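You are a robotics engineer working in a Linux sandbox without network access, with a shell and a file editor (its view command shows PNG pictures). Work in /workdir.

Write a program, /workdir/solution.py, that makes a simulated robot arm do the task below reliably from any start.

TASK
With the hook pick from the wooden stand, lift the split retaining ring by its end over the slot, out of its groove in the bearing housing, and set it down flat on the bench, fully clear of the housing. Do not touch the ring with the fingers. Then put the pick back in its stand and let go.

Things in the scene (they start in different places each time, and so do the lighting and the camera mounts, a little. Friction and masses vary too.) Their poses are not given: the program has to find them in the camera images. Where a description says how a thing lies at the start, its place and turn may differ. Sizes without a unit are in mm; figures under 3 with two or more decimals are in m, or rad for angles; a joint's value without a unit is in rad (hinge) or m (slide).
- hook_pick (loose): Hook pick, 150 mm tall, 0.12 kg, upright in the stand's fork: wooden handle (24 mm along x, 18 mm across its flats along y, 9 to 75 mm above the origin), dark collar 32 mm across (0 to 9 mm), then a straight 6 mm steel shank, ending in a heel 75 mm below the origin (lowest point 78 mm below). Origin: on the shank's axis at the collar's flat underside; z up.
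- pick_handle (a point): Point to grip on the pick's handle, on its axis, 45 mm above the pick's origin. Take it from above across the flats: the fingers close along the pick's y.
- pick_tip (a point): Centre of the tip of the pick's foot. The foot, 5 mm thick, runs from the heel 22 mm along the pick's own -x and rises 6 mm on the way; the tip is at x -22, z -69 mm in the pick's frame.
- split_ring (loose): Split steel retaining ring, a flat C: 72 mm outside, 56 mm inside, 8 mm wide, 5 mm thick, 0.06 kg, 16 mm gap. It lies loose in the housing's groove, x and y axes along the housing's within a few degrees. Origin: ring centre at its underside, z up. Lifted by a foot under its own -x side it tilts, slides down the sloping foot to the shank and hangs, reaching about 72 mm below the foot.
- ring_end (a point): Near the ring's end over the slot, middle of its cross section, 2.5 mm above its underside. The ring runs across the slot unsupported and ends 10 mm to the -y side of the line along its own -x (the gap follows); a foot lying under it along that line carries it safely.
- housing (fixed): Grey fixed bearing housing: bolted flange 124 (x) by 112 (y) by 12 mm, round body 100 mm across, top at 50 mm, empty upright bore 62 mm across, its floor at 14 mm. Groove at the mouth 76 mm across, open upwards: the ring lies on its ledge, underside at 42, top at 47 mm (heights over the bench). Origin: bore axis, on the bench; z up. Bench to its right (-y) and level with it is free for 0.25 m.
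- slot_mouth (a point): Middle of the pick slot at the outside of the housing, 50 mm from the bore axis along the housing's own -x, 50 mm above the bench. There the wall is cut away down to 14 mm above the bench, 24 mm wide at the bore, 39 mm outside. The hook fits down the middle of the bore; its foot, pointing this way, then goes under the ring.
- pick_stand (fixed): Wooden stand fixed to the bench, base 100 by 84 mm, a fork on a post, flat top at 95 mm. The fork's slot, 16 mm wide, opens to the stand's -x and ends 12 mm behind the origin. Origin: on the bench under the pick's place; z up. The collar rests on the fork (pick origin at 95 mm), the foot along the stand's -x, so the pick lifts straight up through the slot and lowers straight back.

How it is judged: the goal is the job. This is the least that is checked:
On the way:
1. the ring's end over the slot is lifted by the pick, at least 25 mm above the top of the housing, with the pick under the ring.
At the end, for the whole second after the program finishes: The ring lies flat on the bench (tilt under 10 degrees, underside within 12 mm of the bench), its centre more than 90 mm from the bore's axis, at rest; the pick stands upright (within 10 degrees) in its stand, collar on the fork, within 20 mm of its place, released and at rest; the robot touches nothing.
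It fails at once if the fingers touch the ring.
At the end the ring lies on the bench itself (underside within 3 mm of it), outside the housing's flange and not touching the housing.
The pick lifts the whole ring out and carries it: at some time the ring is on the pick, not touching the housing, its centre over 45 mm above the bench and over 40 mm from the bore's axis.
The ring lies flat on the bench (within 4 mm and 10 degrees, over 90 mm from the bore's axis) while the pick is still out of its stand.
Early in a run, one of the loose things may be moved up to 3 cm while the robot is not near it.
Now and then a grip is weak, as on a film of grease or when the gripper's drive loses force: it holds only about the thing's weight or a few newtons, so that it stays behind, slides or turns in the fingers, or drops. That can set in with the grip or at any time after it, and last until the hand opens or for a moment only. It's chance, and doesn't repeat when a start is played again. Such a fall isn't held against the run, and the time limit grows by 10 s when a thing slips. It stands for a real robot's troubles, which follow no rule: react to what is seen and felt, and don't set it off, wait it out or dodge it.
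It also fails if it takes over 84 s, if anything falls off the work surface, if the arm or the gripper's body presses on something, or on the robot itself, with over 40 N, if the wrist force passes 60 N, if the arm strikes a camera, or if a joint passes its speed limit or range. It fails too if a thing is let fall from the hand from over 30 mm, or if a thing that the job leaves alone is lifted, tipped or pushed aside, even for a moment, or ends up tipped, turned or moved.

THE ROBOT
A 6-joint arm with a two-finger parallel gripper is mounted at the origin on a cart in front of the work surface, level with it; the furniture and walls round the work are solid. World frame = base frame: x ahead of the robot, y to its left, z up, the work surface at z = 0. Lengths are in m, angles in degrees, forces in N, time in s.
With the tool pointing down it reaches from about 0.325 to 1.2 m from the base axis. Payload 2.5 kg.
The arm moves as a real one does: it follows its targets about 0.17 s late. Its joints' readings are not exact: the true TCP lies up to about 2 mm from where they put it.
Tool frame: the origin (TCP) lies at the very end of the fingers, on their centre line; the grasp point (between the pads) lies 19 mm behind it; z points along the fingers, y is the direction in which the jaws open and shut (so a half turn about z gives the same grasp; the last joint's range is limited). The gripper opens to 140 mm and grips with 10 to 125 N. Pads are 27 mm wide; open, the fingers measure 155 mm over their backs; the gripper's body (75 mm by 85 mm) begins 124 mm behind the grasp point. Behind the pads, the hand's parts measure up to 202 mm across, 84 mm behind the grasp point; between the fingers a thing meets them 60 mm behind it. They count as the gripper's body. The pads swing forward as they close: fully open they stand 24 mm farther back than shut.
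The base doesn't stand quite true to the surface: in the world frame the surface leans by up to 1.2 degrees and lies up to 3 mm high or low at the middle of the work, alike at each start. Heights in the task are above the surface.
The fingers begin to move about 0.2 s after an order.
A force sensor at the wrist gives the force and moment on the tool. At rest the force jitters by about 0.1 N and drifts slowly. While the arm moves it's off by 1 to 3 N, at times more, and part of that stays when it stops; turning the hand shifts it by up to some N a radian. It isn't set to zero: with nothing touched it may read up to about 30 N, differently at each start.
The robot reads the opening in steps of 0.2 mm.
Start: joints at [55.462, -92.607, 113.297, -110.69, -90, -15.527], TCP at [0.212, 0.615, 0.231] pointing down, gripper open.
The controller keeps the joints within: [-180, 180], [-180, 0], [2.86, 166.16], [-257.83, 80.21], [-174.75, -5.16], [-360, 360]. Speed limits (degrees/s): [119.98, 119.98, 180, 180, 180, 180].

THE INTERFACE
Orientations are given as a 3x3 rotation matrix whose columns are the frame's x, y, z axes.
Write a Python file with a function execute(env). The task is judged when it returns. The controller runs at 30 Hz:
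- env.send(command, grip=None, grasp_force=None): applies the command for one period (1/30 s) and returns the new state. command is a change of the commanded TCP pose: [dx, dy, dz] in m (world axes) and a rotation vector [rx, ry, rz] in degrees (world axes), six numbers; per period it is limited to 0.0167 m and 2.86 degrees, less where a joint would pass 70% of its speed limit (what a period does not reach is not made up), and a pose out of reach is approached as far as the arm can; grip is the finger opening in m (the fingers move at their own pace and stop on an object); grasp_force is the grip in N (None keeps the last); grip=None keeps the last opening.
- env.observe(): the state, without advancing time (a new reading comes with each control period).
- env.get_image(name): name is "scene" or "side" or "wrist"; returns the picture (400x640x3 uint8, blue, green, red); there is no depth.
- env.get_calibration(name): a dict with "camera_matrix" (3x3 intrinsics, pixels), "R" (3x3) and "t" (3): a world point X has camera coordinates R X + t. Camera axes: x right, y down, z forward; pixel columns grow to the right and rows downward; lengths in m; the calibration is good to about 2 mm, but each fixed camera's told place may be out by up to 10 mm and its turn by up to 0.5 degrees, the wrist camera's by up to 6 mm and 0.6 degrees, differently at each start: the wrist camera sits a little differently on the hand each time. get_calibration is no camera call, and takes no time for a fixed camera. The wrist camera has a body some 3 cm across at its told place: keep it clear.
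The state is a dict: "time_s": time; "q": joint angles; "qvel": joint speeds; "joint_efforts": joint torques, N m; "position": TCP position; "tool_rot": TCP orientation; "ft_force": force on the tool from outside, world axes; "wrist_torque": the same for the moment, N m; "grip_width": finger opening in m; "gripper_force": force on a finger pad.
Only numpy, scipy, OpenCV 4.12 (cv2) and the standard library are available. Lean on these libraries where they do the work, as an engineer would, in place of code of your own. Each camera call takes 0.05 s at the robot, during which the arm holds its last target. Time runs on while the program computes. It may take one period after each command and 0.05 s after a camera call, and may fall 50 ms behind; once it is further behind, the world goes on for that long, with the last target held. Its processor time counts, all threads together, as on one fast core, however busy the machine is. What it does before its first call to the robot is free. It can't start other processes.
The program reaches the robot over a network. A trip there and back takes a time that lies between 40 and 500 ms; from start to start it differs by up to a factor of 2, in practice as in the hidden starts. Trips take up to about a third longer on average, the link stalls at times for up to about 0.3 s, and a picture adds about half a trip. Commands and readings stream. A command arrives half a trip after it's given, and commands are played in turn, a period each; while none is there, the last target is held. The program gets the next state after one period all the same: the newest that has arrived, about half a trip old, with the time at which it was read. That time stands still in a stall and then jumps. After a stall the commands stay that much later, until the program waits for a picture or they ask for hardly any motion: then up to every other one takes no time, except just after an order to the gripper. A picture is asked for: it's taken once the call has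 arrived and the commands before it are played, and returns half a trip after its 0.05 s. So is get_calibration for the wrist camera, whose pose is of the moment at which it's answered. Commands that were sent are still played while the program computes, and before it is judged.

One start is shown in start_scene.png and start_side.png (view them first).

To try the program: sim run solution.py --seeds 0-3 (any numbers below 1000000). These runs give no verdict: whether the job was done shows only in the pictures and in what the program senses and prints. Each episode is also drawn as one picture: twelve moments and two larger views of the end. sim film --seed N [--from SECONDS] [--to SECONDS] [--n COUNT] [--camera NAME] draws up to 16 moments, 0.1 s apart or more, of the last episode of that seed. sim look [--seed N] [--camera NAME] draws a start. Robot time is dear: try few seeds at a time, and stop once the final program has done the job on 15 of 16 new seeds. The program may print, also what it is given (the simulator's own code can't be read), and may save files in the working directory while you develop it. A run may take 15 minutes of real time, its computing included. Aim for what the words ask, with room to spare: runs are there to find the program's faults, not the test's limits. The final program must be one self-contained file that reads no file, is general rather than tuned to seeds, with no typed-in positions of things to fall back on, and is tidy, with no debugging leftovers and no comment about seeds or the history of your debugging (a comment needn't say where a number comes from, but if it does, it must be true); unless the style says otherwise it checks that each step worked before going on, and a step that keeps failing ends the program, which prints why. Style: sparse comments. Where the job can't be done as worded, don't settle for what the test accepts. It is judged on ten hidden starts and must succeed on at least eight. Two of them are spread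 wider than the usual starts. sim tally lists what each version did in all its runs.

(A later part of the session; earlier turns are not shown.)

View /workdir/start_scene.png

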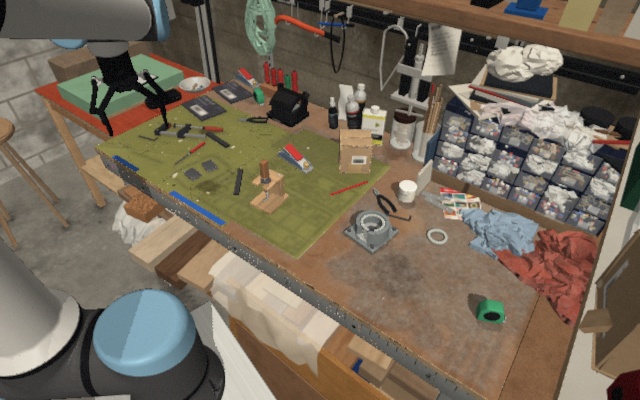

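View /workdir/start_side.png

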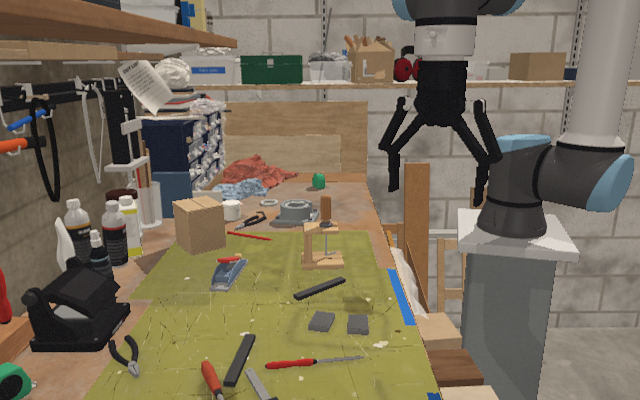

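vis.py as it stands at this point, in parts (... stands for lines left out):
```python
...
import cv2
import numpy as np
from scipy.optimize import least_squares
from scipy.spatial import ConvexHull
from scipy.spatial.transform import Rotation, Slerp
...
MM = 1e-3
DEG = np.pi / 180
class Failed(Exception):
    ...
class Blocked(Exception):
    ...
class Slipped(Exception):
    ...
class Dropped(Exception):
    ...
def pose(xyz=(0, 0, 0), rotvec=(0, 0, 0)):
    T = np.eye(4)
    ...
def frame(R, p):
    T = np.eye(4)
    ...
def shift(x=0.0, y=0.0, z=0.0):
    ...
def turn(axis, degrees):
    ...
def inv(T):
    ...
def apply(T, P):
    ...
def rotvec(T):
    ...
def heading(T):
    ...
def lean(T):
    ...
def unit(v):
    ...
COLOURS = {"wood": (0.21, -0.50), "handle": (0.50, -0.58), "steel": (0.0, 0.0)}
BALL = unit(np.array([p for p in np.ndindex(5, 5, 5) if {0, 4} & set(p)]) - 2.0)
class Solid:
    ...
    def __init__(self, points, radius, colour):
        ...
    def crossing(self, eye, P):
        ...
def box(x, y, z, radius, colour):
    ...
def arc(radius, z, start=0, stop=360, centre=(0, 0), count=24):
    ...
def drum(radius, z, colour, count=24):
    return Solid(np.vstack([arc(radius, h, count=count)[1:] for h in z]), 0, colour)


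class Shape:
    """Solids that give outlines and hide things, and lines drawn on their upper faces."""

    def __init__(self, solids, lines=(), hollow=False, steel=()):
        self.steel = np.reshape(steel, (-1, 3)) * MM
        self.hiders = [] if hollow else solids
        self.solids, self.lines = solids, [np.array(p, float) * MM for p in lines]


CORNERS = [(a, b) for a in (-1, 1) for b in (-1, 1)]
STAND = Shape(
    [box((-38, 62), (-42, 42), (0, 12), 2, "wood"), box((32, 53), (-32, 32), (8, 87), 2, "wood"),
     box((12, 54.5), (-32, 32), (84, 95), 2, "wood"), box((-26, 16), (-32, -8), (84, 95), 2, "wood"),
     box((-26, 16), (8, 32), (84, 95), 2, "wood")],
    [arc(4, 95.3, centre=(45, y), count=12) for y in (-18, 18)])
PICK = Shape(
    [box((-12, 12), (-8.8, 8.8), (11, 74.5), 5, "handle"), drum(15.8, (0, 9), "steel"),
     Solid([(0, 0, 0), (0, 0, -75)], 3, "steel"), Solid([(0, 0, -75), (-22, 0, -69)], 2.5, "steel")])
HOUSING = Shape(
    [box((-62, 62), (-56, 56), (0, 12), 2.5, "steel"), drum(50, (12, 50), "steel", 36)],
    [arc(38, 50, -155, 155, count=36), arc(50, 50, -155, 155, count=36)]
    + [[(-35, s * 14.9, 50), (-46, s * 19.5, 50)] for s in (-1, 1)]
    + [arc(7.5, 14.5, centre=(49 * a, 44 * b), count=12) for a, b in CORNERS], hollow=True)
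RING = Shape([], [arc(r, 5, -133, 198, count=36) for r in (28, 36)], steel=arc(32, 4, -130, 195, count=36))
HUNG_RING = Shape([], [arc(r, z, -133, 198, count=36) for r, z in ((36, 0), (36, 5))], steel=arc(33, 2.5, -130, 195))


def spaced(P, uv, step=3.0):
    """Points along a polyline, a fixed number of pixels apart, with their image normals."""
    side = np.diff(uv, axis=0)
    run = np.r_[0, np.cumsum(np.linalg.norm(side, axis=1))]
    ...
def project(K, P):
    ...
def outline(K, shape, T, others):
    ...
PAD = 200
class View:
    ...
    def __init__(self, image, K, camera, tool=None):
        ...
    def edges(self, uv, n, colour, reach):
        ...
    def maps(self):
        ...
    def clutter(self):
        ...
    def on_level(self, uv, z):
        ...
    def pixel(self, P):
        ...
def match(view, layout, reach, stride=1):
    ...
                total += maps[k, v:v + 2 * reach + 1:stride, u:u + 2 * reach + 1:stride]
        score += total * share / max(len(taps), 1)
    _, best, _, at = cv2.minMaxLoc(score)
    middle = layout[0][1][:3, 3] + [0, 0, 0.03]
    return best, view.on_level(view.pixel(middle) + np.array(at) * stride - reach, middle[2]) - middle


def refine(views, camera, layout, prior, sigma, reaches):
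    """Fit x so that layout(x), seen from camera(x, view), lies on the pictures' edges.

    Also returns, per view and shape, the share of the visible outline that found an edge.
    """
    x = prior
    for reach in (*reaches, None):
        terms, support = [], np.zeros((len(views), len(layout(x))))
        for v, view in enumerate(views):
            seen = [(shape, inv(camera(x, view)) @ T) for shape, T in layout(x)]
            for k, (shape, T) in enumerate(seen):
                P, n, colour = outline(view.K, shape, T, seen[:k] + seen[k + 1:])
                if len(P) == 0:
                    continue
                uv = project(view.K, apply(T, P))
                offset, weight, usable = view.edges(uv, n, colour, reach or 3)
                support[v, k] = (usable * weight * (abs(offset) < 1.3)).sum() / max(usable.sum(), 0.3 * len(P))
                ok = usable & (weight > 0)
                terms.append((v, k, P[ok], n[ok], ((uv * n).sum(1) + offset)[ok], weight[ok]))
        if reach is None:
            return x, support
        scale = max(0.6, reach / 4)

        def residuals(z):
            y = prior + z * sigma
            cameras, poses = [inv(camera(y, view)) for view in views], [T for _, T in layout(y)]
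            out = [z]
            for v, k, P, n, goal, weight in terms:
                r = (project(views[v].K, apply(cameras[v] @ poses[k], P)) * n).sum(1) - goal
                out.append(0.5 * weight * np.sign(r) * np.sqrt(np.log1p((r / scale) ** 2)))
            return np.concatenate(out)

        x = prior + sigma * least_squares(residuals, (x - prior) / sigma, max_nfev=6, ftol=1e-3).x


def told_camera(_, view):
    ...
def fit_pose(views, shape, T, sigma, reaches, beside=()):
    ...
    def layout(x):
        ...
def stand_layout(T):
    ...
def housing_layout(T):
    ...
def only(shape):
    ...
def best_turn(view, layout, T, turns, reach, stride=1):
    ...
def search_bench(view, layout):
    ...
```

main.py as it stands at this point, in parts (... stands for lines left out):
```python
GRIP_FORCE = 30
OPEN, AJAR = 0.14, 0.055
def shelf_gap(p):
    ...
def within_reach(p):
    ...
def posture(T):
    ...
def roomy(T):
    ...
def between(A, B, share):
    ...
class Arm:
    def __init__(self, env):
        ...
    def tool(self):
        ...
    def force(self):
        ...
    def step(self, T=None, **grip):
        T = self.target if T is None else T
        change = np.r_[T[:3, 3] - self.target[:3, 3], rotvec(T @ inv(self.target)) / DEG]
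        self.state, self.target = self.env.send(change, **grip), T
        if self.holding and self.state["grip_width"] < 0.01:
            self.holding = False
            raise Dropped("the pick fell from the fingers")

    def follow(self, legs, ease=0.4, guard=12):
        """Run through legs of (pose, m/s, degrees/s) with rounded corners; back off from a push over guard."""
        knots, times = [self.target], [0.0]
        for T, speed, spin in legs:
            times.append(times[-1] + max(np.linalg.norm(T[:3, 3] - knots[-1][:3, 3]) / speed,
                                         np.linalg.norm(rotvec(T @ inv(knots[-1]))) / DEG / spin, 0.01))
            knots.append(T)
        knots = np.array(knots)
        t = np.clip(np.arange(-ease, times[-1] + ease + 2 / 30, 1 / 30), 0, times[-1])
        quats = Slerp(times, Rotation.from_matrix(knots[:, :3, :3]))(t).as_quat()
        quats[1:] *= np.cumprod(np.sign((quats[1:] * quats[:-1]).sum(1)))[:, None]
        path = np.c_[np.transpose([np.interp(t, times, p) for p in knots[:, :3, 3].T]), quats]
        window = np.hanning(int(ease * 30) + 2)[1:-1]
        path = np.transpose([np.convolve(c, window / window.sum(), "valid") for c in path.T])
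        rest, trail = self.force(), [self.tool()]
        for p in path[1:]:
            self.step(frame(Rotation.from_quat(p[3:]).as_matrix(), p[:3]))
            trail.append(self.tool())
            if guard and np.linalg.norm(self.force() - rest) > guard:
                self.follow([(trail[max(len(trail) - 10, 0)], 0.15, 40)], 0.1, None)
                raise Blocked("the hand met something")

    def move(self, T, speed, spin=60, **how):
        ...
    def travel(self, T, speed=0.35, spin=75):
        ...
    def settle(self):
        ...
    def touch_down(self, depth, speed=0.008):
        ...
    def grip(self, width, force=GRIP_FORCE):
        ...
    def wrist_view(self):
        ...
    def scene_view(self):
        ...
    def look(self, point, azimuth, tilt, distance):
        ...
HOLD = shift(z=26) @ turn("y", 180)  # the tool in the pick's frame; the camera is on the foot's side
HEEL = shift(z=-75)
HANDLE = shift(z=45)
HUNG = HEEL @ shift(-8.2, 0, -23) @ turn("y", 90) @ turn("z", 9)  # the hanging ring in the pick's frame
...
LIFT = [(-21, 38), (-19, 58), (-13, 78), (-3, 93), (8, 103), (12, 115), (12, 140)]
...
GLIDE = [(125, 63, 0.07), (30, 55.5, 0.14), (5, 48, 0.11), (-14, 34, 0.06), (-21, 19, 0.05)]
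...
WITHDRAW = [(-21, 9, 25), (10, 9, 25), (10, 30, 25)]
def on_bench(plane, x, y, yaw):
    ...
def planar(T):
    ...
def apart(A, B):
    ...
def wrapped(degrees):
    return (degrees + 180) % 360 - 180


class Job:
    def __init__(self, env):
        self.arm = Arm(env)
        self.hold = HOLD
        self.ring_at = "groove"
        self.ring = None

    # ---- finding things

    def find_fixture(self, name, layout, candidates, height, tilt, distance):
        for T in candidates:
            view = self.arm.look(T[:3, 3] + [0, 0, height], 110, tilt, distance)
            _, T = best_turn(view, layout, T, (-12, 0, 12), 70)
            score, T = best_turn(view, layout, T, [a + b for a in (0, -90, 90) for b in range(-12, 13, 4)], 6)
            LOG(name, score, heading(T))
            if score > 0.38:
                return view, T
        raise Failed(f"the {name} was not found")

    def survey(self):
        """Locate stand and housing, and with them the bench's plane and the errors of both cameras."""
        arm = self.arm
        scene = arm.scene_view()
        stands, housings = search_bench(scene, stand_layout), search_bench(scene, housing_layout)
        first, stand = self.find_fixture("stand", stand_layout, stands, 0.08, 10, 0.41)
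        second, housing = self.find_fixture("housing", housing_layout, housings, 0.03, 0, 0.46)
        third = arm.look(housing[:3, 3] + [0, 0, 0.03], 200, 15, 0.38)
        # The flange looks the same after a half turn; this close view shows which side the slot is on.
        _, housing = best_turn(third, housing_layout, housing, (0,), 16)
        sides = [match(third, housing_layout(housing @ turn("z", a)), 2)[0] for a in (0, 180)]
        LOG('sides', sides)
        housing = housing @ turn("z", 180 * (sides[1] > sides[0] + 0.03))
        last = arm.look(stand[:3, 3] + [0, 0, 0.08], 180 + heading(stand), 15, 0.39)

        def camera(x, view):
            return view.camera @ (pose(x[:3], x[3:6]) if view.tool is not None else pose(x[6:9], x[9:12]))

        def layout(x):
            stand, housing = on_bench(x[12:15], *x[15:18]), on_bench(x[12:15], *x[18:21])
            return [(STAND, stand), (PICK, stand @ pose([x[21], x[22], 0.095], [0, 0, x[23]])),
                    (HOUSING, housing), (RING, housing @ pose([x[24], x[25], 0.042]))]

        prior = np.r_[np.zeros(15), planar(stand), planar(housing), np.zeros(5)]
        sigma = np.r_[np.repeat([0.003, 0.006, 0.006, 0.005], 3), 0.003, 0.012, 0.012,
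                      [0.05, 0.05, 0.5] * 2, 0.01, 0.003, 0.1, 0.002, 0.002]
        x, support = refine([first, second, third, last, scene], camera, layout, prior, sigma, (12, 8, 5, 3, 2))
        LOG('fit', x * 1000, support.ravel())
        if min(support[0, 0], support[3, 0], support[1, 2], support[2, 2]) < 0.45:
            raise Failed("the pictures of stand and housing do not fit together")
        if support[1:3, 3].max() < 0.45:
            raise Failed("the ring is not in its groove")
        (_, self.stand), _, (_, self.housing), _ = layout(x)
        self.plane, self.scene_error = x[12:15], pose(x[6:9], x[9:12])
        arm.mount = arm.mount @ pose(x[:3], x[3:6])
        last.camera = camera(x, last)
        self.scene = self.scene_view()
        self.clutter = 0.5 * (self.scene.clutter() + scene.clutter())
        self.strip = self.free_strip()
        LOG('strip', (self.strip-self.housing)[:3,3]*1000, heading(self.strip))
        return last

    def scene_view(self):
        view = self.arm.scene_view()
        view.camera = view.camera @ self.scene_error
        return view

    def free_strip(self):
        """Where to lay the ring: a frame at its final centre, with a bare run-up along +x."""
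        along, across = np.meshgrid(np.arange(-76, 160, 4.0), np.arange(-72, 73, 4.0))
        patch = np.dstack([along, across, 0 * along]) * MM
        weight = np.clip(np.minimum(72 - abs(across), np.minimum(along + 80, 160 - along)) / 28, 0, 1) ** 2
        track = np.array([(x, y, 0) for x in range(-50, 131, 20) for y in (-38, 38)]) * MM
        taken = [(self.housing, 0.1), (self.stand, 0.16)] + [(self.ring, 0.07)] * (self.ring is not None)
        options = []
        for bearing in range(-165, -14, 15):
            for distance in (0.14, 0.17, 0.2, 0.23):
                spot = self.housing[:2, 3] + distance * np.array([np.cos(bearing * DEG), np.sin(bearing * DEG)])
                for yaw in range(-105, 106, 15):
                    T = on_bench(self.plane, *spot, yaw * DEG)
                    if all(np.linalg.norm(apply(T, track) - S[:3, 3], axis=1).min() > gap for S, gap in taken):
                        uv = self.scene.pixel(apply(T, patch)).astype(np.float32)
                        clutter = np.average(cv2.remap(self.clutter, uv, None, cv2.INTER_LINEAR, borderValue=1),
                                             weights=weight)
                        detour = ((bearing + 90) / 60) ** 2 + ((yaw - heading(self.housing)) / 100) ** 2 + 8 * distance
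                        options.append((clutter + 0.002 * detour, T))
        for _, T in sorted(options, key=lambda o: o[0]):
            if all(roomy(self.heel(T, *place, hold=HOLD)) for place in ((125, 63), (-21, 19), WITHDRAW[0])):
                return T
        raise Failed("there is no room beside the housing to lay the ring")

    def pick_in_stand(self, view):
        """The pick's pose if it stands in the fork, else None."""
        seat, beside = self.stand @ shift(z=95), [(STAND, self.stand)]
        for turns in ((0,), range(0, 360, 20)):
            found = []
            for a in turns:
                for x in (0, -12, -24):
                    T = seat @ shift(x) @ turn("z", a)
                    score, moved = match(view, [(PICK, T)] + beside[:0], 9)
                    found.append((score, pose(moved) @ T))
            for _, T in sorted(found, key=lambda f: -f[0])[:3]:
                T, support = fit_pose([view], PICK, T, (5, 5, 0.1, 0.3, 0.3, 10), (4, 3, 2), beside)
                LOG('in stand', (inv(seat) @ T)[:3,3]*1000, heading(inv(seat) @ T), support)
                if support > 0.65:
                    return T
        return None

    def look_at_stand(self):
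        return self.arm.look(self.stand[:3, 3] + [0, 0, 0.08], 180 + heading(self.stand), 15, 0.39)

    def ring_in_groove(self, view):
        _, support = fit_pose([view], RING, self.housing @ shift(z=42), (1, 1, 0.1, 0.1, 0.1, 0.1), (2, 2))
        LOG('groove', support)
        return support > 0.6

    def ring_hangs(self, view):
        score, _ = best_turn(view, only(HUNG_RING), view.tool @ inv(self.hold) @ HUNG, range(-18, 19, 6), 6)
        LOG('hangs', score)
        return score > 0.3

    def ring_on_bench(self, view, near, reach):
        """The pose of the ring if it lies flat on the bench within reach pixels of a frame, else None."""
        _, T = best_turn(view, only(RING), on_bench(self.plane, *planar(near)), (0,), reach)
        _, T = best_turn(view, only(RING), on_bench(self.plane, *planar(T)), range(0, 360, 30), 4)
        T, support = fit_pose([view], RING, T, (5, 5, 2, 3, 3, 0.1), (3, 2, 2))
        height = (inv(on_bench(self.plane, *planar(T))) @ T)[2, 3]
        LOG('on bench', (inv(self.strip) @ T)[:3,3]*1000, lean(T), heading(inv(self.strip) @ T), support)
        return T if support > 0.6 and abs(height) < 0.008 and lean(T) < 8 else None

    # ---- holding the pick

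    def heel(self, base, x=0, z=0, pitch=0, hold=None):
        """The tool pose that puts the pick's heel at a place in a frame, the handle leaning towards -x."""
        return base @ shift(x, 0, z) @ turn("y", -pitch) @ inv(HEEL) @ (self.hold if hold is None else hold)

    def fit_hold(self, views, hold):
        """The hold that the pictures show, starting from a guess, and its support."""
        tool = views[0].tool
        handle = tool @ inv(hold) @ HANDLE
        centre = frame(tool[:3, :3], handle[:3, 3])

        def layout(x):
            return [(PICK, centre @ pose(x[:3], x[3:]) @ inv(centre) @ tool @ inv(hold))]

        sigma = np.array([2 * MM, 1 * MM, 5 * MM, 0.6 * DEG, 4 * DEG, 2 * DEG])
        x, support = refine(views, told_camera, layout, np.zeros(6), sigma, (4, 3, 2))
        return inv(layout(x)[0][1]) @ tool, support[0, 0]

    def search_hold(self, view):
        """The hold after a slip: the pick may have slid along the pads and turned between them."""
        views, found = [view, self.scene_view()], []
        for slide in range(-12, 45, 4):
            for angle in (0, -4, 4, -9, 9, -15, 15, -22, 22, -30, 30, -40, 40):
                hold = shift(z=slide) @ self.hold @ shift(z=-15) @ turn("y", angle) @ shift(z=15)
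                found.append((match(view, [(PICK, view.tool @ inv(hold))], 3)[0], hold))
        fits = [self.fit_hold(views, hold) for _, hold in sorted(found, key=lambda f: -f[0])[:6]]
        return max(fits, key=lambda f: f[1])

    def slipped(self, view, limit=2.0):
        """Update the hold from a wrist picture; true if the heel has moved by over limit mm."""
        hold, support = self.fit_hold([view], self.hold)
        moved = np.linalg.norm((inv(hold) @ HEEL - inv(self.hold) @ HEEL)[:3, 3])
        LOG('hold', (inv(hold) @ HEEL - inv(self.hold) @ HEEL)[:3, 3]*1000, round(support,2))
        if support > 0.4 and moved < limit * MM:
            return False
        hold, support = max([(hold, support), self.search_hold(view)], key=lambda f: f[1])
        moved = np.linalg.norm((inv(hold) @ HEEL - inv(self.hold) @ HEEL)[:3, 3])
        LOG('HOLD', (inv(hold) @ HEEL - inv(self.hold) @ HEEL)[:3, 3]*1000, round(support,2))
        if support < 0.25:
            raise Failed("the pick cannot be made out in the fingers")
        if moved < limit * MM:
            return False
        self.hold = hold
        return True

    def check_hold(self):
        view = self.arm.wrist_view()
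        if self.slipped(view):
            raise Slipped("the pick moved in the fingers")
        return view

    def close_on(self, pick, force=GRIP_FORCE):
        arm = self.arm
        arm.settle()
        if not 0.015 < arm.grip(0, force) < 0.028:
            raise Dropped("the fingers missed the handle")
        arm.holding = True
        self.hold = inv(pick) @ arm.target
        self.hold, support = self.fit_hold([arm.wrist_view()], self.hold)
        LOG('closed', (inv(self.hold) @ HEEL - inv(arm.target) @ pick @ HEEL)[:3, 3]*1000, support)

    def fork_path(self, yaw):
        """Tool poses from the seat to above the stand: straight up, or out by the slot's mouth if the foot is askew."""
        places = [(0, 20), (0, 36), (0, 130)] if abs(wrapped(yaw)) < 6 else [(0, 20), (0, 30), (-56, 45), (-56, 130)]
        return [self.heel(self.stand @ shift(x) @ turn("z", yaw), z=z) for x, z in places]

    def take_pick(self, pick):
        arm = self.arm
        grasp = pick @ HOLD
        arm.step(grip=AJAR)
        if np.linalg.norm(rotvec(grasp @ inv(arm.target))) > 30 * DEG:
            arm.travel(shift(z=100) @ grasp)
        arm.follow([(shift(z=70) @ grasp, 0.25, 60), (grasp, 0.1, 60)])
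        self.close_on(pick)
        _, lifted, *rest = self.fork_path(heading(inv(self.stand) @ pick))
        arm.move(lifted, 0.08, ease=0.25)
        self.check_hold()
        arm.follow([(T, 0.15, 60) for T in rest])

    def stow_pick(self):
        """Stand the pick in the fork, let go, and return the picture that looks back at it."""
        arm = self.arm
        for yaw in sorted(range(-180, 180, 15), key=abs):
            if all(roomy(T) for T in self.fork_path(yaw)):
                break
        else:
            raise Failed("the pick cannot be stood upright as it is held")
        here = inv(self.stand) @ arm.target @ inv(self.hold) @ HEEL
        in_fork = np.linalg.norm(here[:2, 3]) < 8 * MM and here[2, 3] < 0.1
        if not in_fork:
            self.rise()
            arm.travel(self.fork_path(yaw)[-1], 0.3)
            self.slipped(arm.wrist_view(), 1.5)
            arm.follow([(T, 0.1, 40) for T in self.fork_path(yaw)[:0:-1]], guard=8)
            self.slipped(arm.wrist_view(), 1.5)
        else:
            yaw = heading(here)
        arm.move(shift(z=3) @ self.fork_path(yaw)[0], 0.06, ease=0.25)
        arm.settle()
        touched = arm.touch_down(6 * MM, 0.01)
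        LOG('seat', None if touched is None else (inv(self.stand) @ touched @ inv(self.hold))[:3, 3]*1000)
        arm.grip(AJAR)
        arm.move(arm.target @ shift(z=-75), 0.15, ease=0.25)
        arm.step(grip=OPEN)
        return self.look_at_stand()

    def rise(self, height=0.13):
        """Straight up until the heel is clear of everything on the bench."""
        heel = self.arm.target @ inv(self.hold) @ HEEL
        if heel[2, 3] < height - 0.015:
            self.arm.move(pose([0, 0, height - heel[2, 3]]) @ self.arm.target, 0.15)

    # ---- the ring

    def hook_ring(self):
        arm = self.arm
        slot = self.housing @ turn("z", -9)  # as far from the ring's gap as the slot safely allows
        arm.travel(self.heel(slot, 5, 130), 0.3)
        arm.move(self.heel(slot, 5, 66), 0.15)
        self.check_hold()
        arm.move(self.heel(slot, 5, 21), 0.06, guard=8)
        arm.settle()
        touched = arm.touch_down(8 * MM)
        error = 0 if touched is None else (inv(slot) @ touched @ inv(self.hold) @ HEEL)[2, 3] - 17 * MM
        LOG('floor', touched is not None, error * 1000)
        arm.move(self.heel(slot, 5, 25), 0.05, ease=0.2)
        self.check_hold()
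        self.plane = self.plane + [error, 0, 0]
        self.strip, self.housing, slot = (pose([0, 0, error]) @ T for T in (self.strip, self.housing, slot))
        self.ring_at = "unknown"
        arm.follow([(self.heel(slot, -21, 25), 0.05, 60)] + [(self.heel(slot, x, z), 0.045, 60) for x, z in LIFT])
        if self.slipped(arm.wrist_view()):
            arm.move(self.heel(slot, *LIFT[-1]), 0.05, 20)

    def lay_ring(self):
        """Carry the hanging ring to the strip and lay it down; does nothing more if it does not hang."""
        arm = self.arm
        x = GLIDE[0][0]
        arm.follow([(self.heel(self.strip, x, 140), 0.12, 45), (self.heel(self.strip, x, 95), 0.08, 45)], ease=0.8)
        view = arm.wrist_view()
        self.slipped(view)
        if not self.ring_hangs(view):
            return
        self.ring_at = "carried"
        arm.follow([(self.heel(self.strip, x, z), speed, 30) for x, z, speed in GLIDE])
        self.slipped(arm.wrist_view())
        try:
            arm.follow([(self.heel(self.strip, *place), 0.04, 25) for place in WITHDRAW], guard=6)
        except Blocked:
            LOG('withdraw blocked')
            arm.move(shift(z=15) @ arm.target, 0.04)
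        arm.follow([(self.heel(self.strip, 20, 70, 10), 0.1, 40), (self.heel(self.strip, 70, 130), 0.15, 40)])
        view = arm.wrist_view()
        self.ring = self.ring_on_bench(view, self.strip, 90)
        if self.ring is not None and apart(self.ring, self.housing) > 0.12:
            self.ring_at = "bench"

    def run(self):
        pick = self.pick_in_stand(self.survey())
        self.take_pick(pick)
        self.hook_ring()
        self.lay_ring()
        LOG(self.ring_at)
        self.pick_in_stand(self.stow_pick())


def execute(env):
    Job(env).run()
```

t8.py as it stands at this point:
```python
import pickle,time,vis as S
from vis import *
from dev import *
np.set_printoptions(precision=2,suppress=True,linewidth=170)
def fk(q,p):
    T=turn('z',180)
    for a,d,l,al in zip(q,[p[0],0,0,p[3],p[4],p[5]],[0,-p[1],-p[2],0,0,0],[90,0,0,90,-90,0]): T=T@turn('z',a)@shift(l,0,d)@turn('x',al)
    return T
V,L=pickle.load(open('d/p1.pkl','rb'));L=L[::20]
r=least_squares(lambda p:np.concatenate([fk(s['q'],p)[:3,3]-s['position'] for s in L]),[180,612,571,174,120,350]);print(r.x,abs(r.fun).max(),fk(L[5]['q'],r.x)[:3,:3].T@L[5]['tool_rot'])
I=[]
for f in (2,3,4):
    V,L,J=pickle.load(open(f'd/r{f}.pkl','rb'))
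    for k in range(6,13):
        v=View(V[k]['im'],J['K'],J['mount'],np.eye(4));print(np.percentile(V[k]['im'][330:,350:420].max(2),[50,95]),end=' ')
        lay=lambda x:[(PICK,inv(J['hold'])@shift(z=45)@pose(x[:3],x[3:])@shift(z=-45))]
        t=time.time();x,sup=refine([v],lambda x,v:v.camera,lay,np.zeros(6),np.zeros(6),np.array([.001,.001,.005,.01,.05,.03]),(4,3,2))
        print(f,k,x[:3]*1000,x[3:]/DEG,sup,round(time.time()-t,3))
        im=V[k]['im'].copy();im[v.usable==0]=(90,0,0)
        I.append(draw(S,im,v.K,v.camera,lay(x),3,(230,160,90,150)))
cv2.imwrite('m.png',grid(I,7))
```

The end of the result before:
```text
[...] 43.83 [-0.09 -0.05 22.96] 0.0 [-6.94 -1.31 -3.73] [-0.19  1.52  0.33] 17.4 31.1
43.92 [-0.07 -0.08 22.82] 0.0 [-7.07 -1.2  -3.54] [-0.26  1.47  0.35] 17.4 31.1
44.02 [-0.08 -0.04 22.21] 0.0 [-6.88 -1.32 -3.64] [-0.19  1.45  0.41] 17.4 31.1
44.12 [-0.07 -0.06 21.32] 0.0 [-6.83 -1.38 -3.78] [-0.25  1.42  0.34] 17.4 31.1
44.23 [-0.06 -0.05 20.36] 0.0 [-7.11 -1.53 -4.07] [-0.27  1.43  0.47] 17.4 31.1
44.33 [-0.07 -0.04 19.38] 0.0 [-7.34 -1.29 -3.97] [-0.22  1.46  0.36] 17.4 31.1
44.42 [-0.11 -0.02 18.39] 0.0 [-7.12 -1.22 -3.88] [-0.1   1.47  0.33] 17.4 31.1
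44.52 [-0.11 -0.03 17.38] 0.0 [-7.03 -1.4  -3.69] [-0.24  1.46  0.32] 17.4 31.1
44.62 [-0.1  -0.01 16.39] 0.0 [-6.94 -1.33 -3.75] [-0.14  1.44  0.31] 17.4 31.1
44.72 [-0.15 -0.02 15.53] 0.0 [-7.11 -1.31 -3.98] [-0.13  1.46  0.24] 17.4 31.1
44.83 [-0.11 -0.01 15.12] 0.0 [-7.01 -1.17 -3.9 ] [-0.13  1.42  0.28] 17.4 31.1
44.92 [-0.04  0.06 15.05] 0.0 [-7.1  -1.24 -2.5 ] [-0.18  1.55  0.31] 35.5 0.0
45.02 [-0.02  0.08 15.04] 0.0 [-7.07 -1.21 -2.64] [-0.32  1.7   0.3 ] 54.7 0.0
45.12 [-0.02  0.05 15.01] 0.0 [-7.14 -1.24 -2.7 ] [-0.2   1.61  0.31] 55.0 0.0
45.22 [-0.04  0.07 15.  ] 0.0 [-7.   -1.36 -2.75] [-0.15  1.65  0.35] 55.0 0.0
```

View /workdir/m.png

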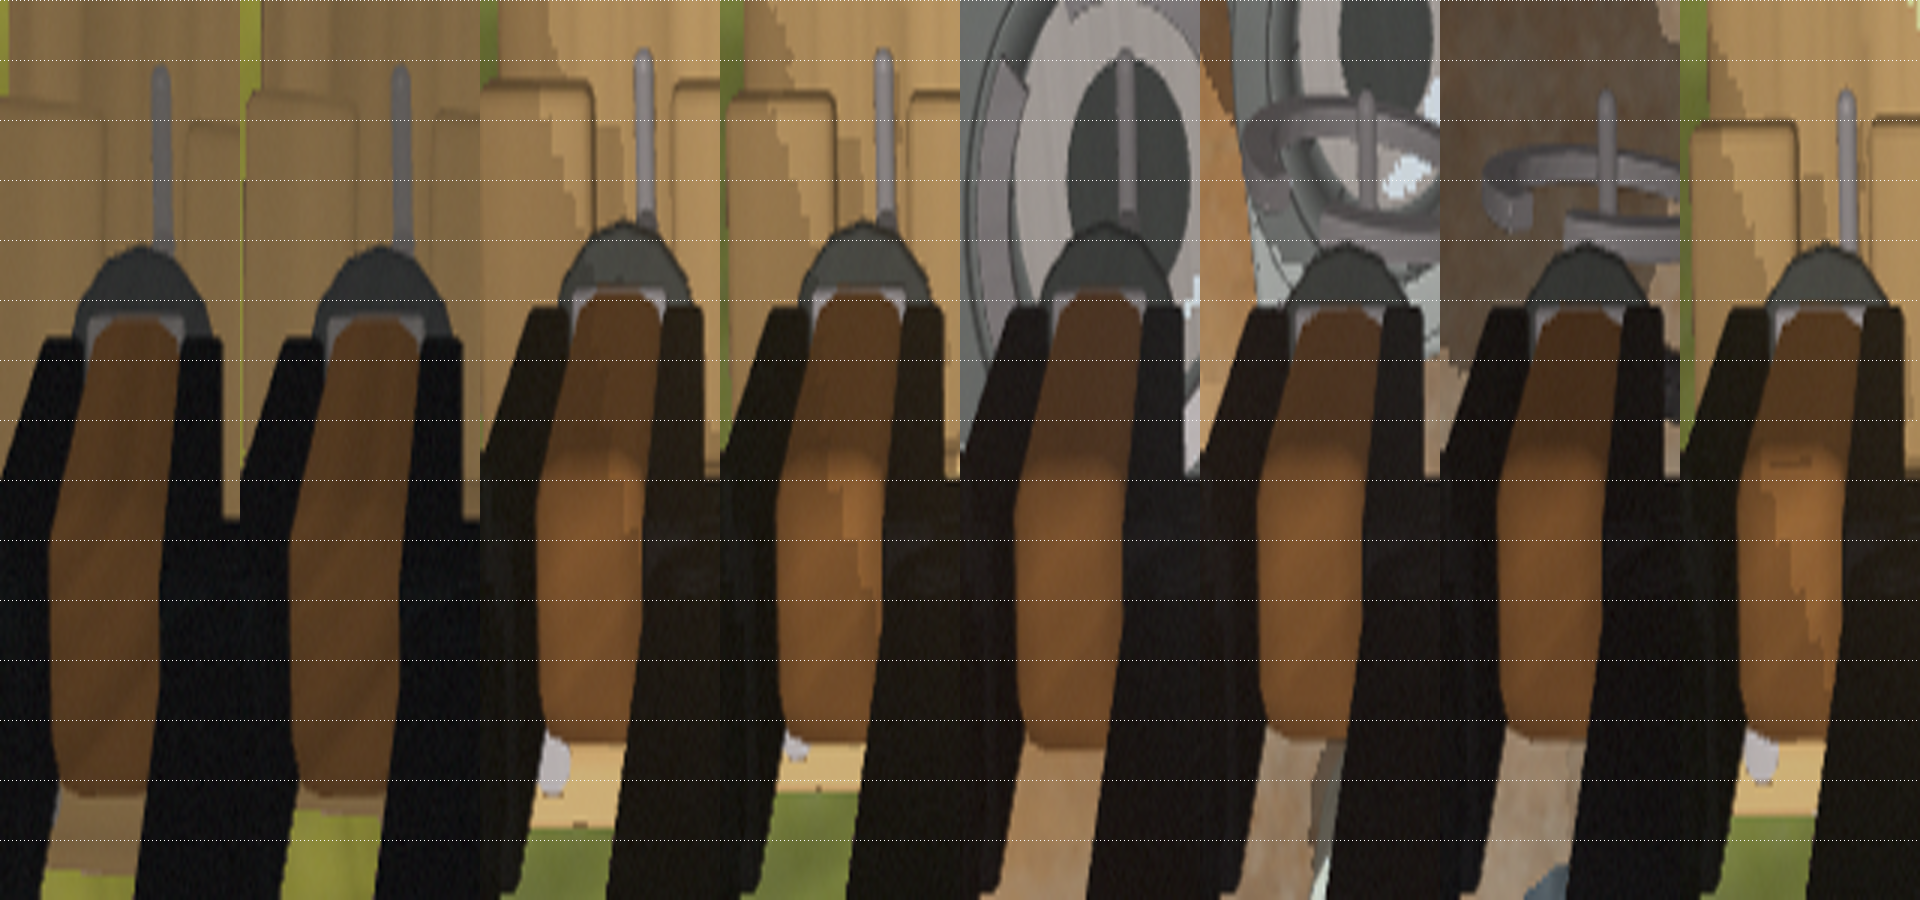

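```bash
cd /workdir; python3 - <<'E'
s=open('vis.py').read()
s=s.replace("def refine(views, camera, layout, prior, sigma, reaches):","def refine(views, camera, layout, prior, sigma, reaches, start=None):").replace("    x = prior\n","    x = prior if start is None else start\n")
s=s.replace('''RING = Shape([], [arc''','''SLOT = Shape([], HOUSING.lines_mm[2:4] + [arc(50, 14, 159, 201, count=6)])
WALL = Shape([], [arc(r, 50, 162, 198, count=6) for r in (38, 50)])
RING = Shape([], [arc''',1).replace("HOUSING.lines_mm[2:4]","SLOT_SIDES").replace("HOUSING = Shape(","SLOT_SIDES = [[(-35, s * 14.9, 50), (-46, s * 19.5, 50)] for s in (-1, 1)]\nHOUSING = Shape(").replace('''count=36)]
    + [[(-35, s * 14.9, 50), (-46, s * 19.5, 50)] for s in (-1, 1)]
''','''count=36)] + SLOT_SIDES
''')
open('vis.py','w').write(s)

s=open('main.py').read()
s=s[:s.index("    # ---- holding the pick")]
s=s.replace('''    def follow(self, legs, ease=0.4, guard=12):
        """Run through legs of (pose, m/s, degrees/s) with rounded corners; back off from a push over guard."""''','''    def follow(self, legs, ease=0.4, guard=12, retrace=10):
        """Run through legs of (pose, m/s, degrees/s) with rounded corners.

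        A push of over guard newtons takes back the last retrace periods and raises Blocked.
        """''').replace('''                self.follow([(trail[max(len(trail) - 10, 0)], 0.15, 40)], 0.1, None)
''','''                back = trail[-retrace:]
                self.follow([(T, 0.15, 40) for T in back[-3::-3] + back[:1]], 0.1, None)
''')
a=s.index("        # The flange looks the same");b=s.index("        last = arm.look")
s=s[:a]+s[b:]
s=s.replace('''        third = arm.look(''','''        # The flange is nearly square, so the slot decides which side is which.
        sides = [housing @ turn("z", a) for a in (0, 90, 180, 270)]
        LOG('sides', [round(match(second, [(SLOT, T)], 1)[0] - match(second, [(WALL, T)], 1)[0],2) for T in sides])
        third = arm.look(''')
s=s.replace(" + beside[:0]","")
s+='''    # ---- holding the pick

    def heel(self, base, x=0, z=0, pitch=0, hold=None):
        """The tool pose that puts the pick's heel at a place in a frame, the handle leaning towards -x."""
        return base @ shift(x, 0, z) @ turn("y", -pitch) @ inv(HEEL) @ (self.hold if hold is None else hold)

    def hold_after(self, slip):
        """The hold after a slip: a shift along the pick's axes and a turn about the middle of the pads."""
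        pads = self.first_hold @ shift(z=-19)
        return inv(pose(slip[:3]) @ pads @ pose(rotvec=slip[3:]) @ inv(pads)) @ self.first_hold

    def fit_slip(self, view, start):
        sigma = np.array([self.play * MM, self.play * MM, 20 * MM, self.play * DEG, 20 * DEG, 2 * self.play * DEG])
        slip, support = refine([view], told_camera, lambda x: [(PICK, view.tool @ inv(self.hold_after(x)))],
                               np.zeros(6), sigma, (4, 3, 2), start)
        return slip, support[0, 0]

    def search_slip(self, view):
        starts = [np.array([0, 0, slide * MM, 0, angle * DEG, 0]) for slide in range(-45, 16, 4)
                  for angle in (0, -4, 4, -9, 9, -15, 15, -22, 22, -30, 30, -40, 40)]
        starts.sort(key=lambda x: -match(view, [(PICK, view.tool @ inv(self.hold_after(x)))], 2)[0])
        return max((self.fit_slip(view, x) for x in starts[:6]), key=lambda f: f[1])

    def measure_hold(self, view):
        """Update the hold from a wrist picture; returns how far the heel has moved in the hand."""
        def moved(slip):
            return np.linalg.norm(((inv(self.hold_after(slip)) - inv(self.hold_after(self.slip))) @ HEEL)[:3, 3])

        slip, support = self.fit_slip(view, self.slip)
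        LOG('hold', (slip - self.slip) / np.repeat([MM, DEG], 3), round(moved(slip)*1000,1), round(support,2))
        if support < 0.5 or moved(slip) > 1.8 * MM:
            slip, support = max([(slip, support + 0.05), self.search_slip(view)], key=lambda f: f[1])
            LOG('HOLD', (slip - self.slip) / np.repeat([MM, DEG], 3), round(moved(slip)*1000,1), round(support,2))
        if support < 0.3:
            raise Failed("the pick cannot be made out in the fingers")
        distance = moved(slip)
        if distance > 1.8 * MM:
            self.slip, self.hold = slip, self.hold_after(slip - self.slip_bias)
        return distance

    def check_hold(self):
        if self.measure_hold(self.arm.wrist_view()) > 3 * MM:
            raise Slipped("the pick moved in the fingers")

    def close_on(self, pick, seated):
        """Grip the handle. A seated pick's pose is known better than one picture shows it, a fallen one's is not."""
        arm = self.arm
        arm.settle()
        width = arm.grip(0, GRIP_FORCE if seated else 2 * GRIP_FORCE)
        if not 0.015 < width < 0.028:
            raise Dropped("the fingers missed the handle")
        arm.holding = True
        view = arm.wrist_view()
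        self.first_hold, self.play = inv(pick) @ arm.target, 0.5 if seated else 2.0
        self.slip, support = self.fit_slip(view, np.zeros(6))
        LOG('closed', width, self.slip / np.repeat([MM, DEG], 3), support)
        self.slip_bias = self.slip * (seated and abs(self.slip[2]) < 6 * MM)
        self.hold = self.hold_after(self.slip - self.slip_bias)

    def fork_path(self, yaw):
        """Tool poses from the seat to above the stand: straight up, or by the slot's mouth if the foot is askew."""
        places = [(0, 20), (0, 34), (0, 130)] if abs(yaw) < 6 else [(0, 20), (0, 30), (-56, 45), (-56, 130)]
        return [self.heel(self.stand @ shift(x) @ turn("z", yaw), z=z) for x, z in places]

    def take_pick(self, pick):
        arm = self.arm
        grasp = pick @ HOLD
        arm.step(grip=AJAR)
        if np.linalg.norm(rotvec(grasp @ inv(arm.target))) > 30 * DEG:
            arm.travel(shift(z=100) @ grasp)
        arm.follow([(shift(z=70) @ grasp, 0.25, 60), (grasp, 0.1, 60)])
        self.close_on(pick, seated=True)
        _, lifted, *rest = self.fork_path(heading(inv(self.stand) @ pick))
        arm.move(lifted, 0.08, ease=0.25)
        self.check_hold()
        arm.follow([(T, 0.15, 60) for T in rest])

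    def held_heel(self):
        return self.arm.target @ inv(self.hold) @ HEEL

    def rise(self):
        """Straight up until the heel is clear of everything on the bench."""
        lacking = 0.13 - self.held_heel()[2, 3]
        if lacking > 0.015:
            self.arm.move(pose([0, 0, lacking]) @ self.arm.target, 0.15)

    def stow_pick(self):
        """Stand the pick in the fork and let go."""
        arm = self.arm
        here = inv(self.stand) @ self.held_heel()
        yaw = heading(here)
        if np.linalg.norm(here[:2, 3]) > 10 * MM or here[2, 3] > 0.05:
            yaws = [a for a in sorted(range(-180, 180, 15), key=abs) if all(map(roomy, self.fork_path(a)))]
            if not yaws:
                raise Failed("the pick cannot be stood upright as it is held")
            yaw = yaws[0]
            self.rise()
            arm.travel(self.fork_path(yaw)[-1], 0.3)
            self.measure_hold(arm.wrist_view())
            arm.follow([(T, 0.1, 40) for T in self.fork_path(yaw)[:0:-1]], guard=8, retrace=60)
            self.measure_hold(arm.wrist_view())
        arm.move(shift(z=3) @ self.fork_path(yaw)[0], 0.06, ease=0.25)
        touched = arm.touch_down(8 * MM, 0.01)
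        LOG('seat', None if touched is None else (inv(self.stand) @ touched @ inv(self.hold))[:3, 3]*1000)
        arm.grip(AJAR)
        arm.move(arm.target @ shift(z=-75), 0.15, ease=0.25)
        arm.step(grip=OPEN)

    # ---- a fallen pick

    def find_fallen_pick(self, near):
        arm = self.arm

        def lying(T, slope, roll):
            return T @ turn("y", 90 - slope) @ turn("z", roll)

        for offset in ((0, 0), (0.17, 0), (-0.13, 0)):
            centre = on_bench(self.plane, *(near[:2] + offset), 0) @ shift(z=17)
            wide = arm.look(centre[:3, 3], 180, 0, 0.56)
            score, T = best_turn(wide, only(PICK), lying(centre, -6, 90), range(0, 360, 6), 190, 2)
            LOG('fallen', score, T[:3, 3])
            if score < 0.25 or not within_reach(T[:3, 3]):
                continue
            level = pose(T[:3, 3], [0, 0, np.arctan2(T[1, 2], T[0, 2])])
            views = [arm.look(T[:3, 3], 180, tilt, distance) for tilt, distance in ((0, 0.43), (22, 0.42))]
            found = [best_turn(views[0], only(PICK), lying(level, slope, roll), range(-12, 13, 4), 30)
                     for slope in (-25, -6, 12, 30, 50) for roll in (0, 90, 180, 270)]
            fits = []
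            for _, T in sorted(found, key=lambda f: -f[0])[:6]:
                sight = unit(views[0].camera[:3, 3] - T[:3, 3])
                T = max((pose(sight * d * MM) @ T for d in range(-8, 110, 4)),
                        key=lambda S: match(views[1], [(PICK, S)], 2)[0])
                fits.append(fit_pose(views, PICK, T, (10, 10, 10, 15, 15, 30), (8, 5, 3, 2)))
            T, support = max(fits, key=lambda f: f[1])
            LOG('fallen fit', T[:3, 3], T[:3,2], T[2,:2], [round(f[1],2) for f in fits])
            if support > 0.45:
                return T
        raise Failed("the fallen pick was not found")

    def side_grasp(self, pick, tilt):
        """A grasp across the handle, the hand tilted towards its free end, the camera on the shank's side."""
        axis = pick[:3, 2]
        T = pose(apply(pick, np.array([0, 0, 0.042])), [0, 0, np.arctan2(axis[1], axis[0])])
        T = T @ turn("y", tilt) @ turn("y", 180)
        bench = on_bench(self.plane, T[0, 3], T[1, 3], 0)[2, 3]
        spare = T[2, 3] - bench - (3 + 13.5 * np.sin(tilt * DEG)) * MM
        return T @ shift(z=min(spare / np.cos(tilt * DEG) / MM, 19))

    def hand_fits(self, grasp):
        hand = np.array([(x, y * half, -back) for x in (-20, 20) for y in (-1, 0, 1)
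                         for half, back in ((42, 0), (55, 50), (80, 100), (50, 160))]) * MM
        hand = apply(grasp, hand)
        for fixture, radius, height in ((self.housing, 0.085, 0.06), (self.stand @ shift(12), 0.08, 0.105)):
            P = apply(inv(fixture), hand)
            if np.any((np.hypot(P[:, 0], P[:, 1]) < radius) & (P[:, 2] < height)):
                return False
        return roomy(grasp) and roomy(grasp @ shift(z=-60))

    def lift_fallen(self, pick, grasp):
        arm = self.arm
        arm.step(grip=AJAR)
        arm.travel(shift(z=110) @ grasp @ shift(z=-40))
        arm.settle()
        arm.follow([(grasp @ shift(z=-40), 0.15, 60), (grasp, 0.05, 60)], guard=8)
        # The pads roll the handle onto its nearest flats.
        jaws = pick[:3, :3].T @ grasp[:3, 1]
        self.close_on(pick @ turn("z", (np.arctan2(jaws[1], jaws[0]) / DEG + 45) % 90 - 45), seated=False)
        arm.move(shift(z=150) @ arm.target, 0.15)
        self.measure_hold(arm.wrist_view())

    def retrieve_pick(self, near):
        """Take up a fallen pick with a slanted grip that lets the arm stand it upright."""
        arm = self.arm
        pick = self.find_fallen_pick(near)
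        tilt = np.clip(lean(pick) - 55, 0, 42)
        if not self.hand_fits(self.side_grasp(pick, tilt)):
            self.lift_fallen(pick, self.side_grasp(pick, 0))
            strip, tilt = self.free_strip() @ shift(40), 40
            roll = pick[2, :2]
            places = (strip @ turn("z", a) @ shift(z=17) @ turn("y", 96) @ turn("z", self.rest_roll())
                      for a in (180, 0, 150, 210, 30, -30, 120, 240, 90, -90))
            pick = next((T for T in places if self.hand_fits(self.side_grasp(T, tilt))), None)
            if pick is None:
                raise Failed("there is no room to take the fallen pick")
            arm.travel(shift(z=110) @ pick @ self.hold)
            arm.move(shift(z=6) @ pick @ self.hold, 0.12)
            arm.touch_down(12 * MM, 0.012)
            arm.grip(AJAR)
            arm.move(shift(z=60) @ arm.target, 0.15)
        self.lift_fallen(pick, self.side_grasp(pick, tilt))

    def rest_roll(self):
        """The roll about its own axis with which the held pick lies flat under an upright hand."""
        down = self.hold[:3, 2]
        return -round(np.arctan2(down[1], down[0]) / DEG / 90) * 90

    # ---- the ring

    def hook_ring(self):
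        arm = self.arm
        slot = self.housing @ turn("z", -9)  # as far from the ring's gap as the slot safely allows
        arm.travel(self.heel(slot, 5, 130), 0.3)
        arm.move(self.heel(slot, 5, 66), 0.15)
        self.check_hold()
        arm.move(self.heel(slot, 5, 22), 0.06, guard=8)
        arm.settle()
        touched = arm.touch_down(9 * MM)
        if touched is None:
            self.check_hold()
            raise Blocked("the bore's floor was not felt")
        error = (inv(slot) @ touched @ inv(self.hold) @ HEEL)[2, 3] - 17 * MM
        LOG('floor', error * 1000)
        slot = pose([0, 0, error]) @ slot
        arm.move(self.heel(slot, 5, 25), 0.05, ease=0.2)
        self.check_hold()
        self.height_error, self.ring_at = error, "unknown"
        arm.follow([(self.heel(slot, -21, 25), 0.05, 60)] + [(self.heel(slot, x, z), 0.045, 60) for x, z in LIFT],
                   retrace=200)
        if self.measure_hold(arm.wrist_view()) > 3 * MM:
            arm.move(self.heel(slot, *LIFT[-1]), 0.05, 20)

    def lay_ring(self):
        """Carry the hanging ring to the strip and lay it down, again if it stays on the foot."""
        arm = self.arm
        strip, start = pose([0, 0, self.height_error]) @ self.strip, GLIDE[0][0]
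        for _ in range(3):
            arm.follow([(self.heel(strip, start, 140), 0.12, 45), (self.heel(strip, start, 95), 0.08, 45)], ease=0.8)
            view = arm.wrist_view()
            self.measure_hold(view)
            if not self.ring_hangs(view):
                return
            try:
                arm.follow([(self.heel(strip, x, z), speed, 30) for x, z, speed in GLIDE], guard=8)
                self.measure_hold(arm.wrist_view())
                arm.follow([(self.heel(strip, *place), 0.04, 25) for place in WITHDRAW], guard=6)
            except Blocked:
                print("the foot touched down while laying the ring")
                arm.move(shift(z=20) @ arm.target, 0.05)
            arm.follow([(self.heel(strip, 20, 70, 10), 0.1, 40), (self.heel(strip, 70, 130), 0.15, 40)])
            if self.note_ring(self.ring_on_bench(arm.wrist_view(), strip, 90)):
                return
        raise Failed("the ring does not come off the foot")

    def note_ring(self, ring):
        if ring is not None:
            outside = np.maximum(abs((inv(self.housing) @ ring)[:2, 3]) - [0.062, 0.056], 0)
            self.ring, self.ring_at = ring, "bench" if np.linalg.norm(outside) > 0.038 else "flange"
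        return ring is not None

    def find_ring(self):
        self.ring_at = "unknown"
        if self.ring_in_groove(self.arm.look(self.housing[:3, 3] + [-0.02, 0, 0.04], 180, 0, 0.48)):
            self.ring_at = "groove"
            return
        for share in (0.6, 1.2):
            place = between(self.housing, self.strip @ shift(40), share)
            if self.note_ring(self.ring_on_bench(self.arm.look(place[:3, 3], 180, 0, 0.54), place, 190)):
                return

    # ---- the whole job

    def work_with_pick(self, pick):
        self.take_pick(pick)
        for _ in range(2):
            self.hook_ring()
            self.lay_ring()
            if self.ring_at == "unknown":
                print("the ring is not on the hook")
                self.rise()
                self.find_ring()
            if self.ring_at != "groove":
                return

    def run(self):
        arm = self.arm
        pick, lost_at = self.pick_in_stand(self.survey()), self.stand[:3, 3]
        for _ in range(7):
            try:
                if arm.holding:
                    self.stow_pick()
                    pick, lost_at = self.pick_in_stand(self.look_at_stand()), self.stand[:3, 3]
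                elif pick is None:
                    self.retrieve_pick(lost_at)
                    continue
                else:
                    self.work_with_pick(pick)
                    continue
            except Failed: raise
'''
s=s[:s.index("    def run(self):")]+'''    def let_go(self):
        """Open the hand and back away from whatever it lost; returns where the pick was."""
        arm = self.arm
        place = self.held_heel()[:3, 3]
        arm.grip(AJAR)
        arm.move(pose([0, 0, max(0.26 - arm.target[2, 3], 0.03)]) @ arm.target, 0.2, guard=25)
        arm.step(grip=OPEN)
        return place

    def run(self):
        arm = self.arm
        pick, place = self.pick_in_stand(self.survey()), self.stand[:3, 3]
        hook_tries = setbacks = 0
        while setbacks < 6:
            try:
                if arm.holding:
                    self.stow_pick()
                    pick, place = self.pick_in_stand(self.look_at_stand()), self.stand[:3, 3]
                    setbacks += pick is None
                elif pick is None:
                    self.retrieve_pick(place)
                else:
                    if self.ring_at == "unknown":
                        self.find_ring()
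                    if self.ring_at == "bench":
                        return
                    if self.ring_at == "flange":
                        raise Failed("the ring fell and lies against the housing's flange")
                    if hook_tries == 4:
                        raise Failed("the ring could not be hooked")
                    hook_tries += 1
                    self.work_with_pick(pick)
            except (Slipped, Blocked, Dropped) as trouble:
                print(f"{arm.state['time_s']:.1f} s: {trouble}")
                setbacks += 1
                if not arm.holding:
                    place = self.let_go()
                    near_stand = np.linalg.norm(place[:2] - self.stand[:2, 3]) < 0.07
                    pick = self.pick_in_stand(self.look_at_stand()) if near_stand else None
        raise Failed("too many setbacks")


def execute(env):
    try:
        Job(env).run()
        print("done: the ring lies on the bench and the pick is back in its stand")
    except (Failed, Blocked, Dropped) as reason:
        print(f"stopped: {reason}")
'''
s=s.replace("            roll = pick[2, :2]\n","")
open('main.py','w').write(s)
E
cat > t9.py <<'E'
exec(open('vis.py').read());LOG=print;exec(open('main.py').read())
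import pickle
np.set_printoptions(precision=2,suppress=True,linewidth=170)
for f,ks in ((2,range(6,13)),(3,range(6,13)),(4,range(6,13)),(5,(6,7)),(6,(6,7,8,9,10,12,13,15,16))):
    V,L,J=pickle.load(open(f'd/r{f}.pkl','rb'))
    def view(k):
        t=frame(V[k]['s']['tool_rot'],V[k]['s']['position']);return View(V[k]['im'],J['K'],t@J['mount'],t)
    for k in (2,3):
      v=view(k);print('sides',[(round(match(v, [(SLOT, T)], 1)[0],2), round(match(v, [(WALL, T)], 1)[0],2)) for T in [J['housing']@turn('z',a) for a in (0,90,180,270)]])
    j=Job.__new__(Job);j.first_hold=j.hold=HOLD;j.play=.5;j.housing=J['housing']
    j.slip,su=j.fit_slip(view(6),np.zeros(6));j.slip_bias=j.slip;print(f,j.slip/np.repeat([MM,DEG],3),su)
    j.ring_in_groove(view(2));j.ring_in_groove(view(3))
    for k in ks:
        j.measure_hold(view(k))
        if k>=10: j.ring_hangs(view(k))
        if k in (8,10) or (f,k) in ((6,12),): j.ring_in_groove(view(k))
E
python3 t9.py
```

```text
sides [(0.32, 0.14), (-0.04, 0.39), (0.07, 0.2), (0.02, 0.1)]
sides [(0.34, 0.29), (0.12, 0.21), (0.19, 0.39), (0.04, 0.35)]
2 [ 0.12 -0.16 -2.75  0.16 -0.33  0.29] 0.9512992435031467
groove 0.8907915654073235
groove 0.8964080810546875
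hold [-0.01 -0.    0.04 -0.01 -0.03  0.03] 0.1 0.95
hold [ 0.    0.    0.43 -0.08  0.12 -0.23] 0.5 0.97
hold [-0.1   0.04  0.19 -0.    0.01 -0.21] 0.2 0.67
groove 0.7164896387253364
hold [-0.1   0.11  0.27 -0.04 -0.03 -0.25] 0.3 0.64
hold [-0.04  0.15  0.09 -0.08 -0.05 -0.13] 0.3 0.62
hangs 0.4872294068336487
groove 0.37234349404611894
hold [-0.02  0.24 -0.05 -0.1  -0.11 -0.15] 0.5 0.82
hangs 0.5212826728820801
hold [-0.01  0.23 -0.05 -0.16  0.01 -0.12] 0.6 0.86
hangs 0.25514277815818787
sides [(0.24, 0.06), (-0.02, 0.29), (0.11, 0.23), (0.18, 0.24)]
sides [(0.2, 0.13), (0.0, 0.21), (0.19, 0.39), (-0.0, 0.36)]
3 [ 0.17  0.06 -3.09  0.09 -0.3  -0.01] 1.0
groove 0.6617185869289719
groove 0.6872613894059354
hold [ 0.   -0.   -0.    0.    0.    0.01] 0.0 1.0
hold [-0.02  0.01  0.04  0.01 -0.01  0.05] 0.0 0.98
hold [-0.09 -0.01  0.07 -0.06 -0.08 -0.08] 0.2 0.83
groove 0.5187141299247742
hold [-0.13 -0.02  0.29 -0.08 -0.17  0.06] 0.4 0.54
hold [-0.1   0.04  0.09 -0.17 -0.16  0.04] 0.5 0.55
hangs 0.4419857859611511
groove 0.20025711674844066
hold [-0.06  0.1  -0.11 -0.17 -0.16 -0.05] 0.6 0.79
hangs 0.5262260437011719
hold [-0.01  0.1  -0.27 -0.14  0.04  0.07] 0.5 1.0
hangs 0.1653302013874054
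sides [(0.26, 0.21), (-0.03, 0.36), (0.02, 0.28), (0.08, 0.22)]
sides [(0.32, 0.24), (0.09, 0.27), (0.11, 0.38), (0.19, 0.38)]
4 [ 0.13 -0.1  -1.97  0.09 -0.74  0.21] 0.9833333333333333
groove 0.9482327246850775
groove 0.872495274965455
hold [ 0.   -0.   -0.01 -0.01  0.01  0.03] 0.0 0.98
hold [-0.06 -0.08  0.11  0.01 -0.13 -0.03] 0.3 0.97
hold [-0.03  0.05 -0.   -0.03  0.17 -0.03] 0.4 0.84
groove 0.8442986121544471
hold [-0.15 -0.16  0.32  0.1  -0.35 -0.21] 0.8 0.58
hold [-0.03  0.22  0.14 -0.11 -0.19 -0.2 ] 0.6 0.57
hangs 0.5157995820045471
groove 0.2873127014656377
hold [-0.01  0.1   0.05 -0.01 -0.14 -0.02] 0.3 0.84
hangs 0.5653672218322754
hold [-0.    0.11  0.3  -0.06  0.07 -0.12] 0.4 0.9
hangs 0.2712175250053406
sides [(0.25, 0.09), (-0.03, 0.29), (0.14, 0.21), (0.14, 0.22)]
sides [(0.18, 0.11), (0.0, 0.27), (0.19, 0.39), (-0.01, 0.36)]
5 [ 0.1   0.02 -4.08  0.16 -0.15 -0.07] 0.9833333333333333
groove 0.6866431997603729
groove 0.7187786778659685
hold [-0.    0.    0.02  0.    0.01  0.  ] 0.0 0.98
hold [-0.14  0.14  3.21 -0.04  0.57 -0.13] 3.5 0.98
HOLD [-0.14  0.14  3.21 -0.04  0.57 -0.13] 3.5 1.03
sides [(0.29, 0.19), (-0.03, 0.36), (0.06, 0.23), (0.1, 0.23)]
sides [(0.32, 0.15), (0.06, 0.31), (0.15, 0.4), (0.02, 0.37)]
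6 [ 0.17  0.19 -3.08  0.22 -0.66 -0.07] 0.7341506504776454
groove 0.8491598275991586
groove 0.9218452564184216
hold [ 0.01 -0.02  0.02 -0.01  0.03  0.02] 0.0 0.73
hold [ 0.01 -0.03 -0.08 -0.   -0.    0.04] 0.1 0.77
hold [ 0.02  0.17 -0.2  -0.19  0.2   0.11] 0.7 0.68
groove 0.604148440890842
hold [-0.12  0.1   1.31 -0.27  0.27 -0.02] 1.6 0.64
hold [ 0.15  0.3   1.05 -0.27 -2.35  0.25] 5.3 0.65
HOLD [ 0.15  0.3   1.05 -0.27 -2.35  0.25] 5.3 0.7
hangs 0.47916603088378906
groove 0.37613920731977984
hold [-0.15 -0.27  0.45 -0.04 -0.29 -0.06] 0.7 0.81
hangs 0.5167101621627808
groove 0.42763170514787946
hold [-0.14 -0.22  0.52 -0.05 -0.21 -0.14] 0.6 0.78
hangs 0.3085222542285919
hold [-0.14 -0.17  1.35 -0.02 -0.32 -0.25] 1.5 0.77
hangs 0.1520092934370041
hold [-0.08  0.01  0.76  0.05 -0.44 -0.26] 1.2 0.74
hangs 0.13867081701755524
```

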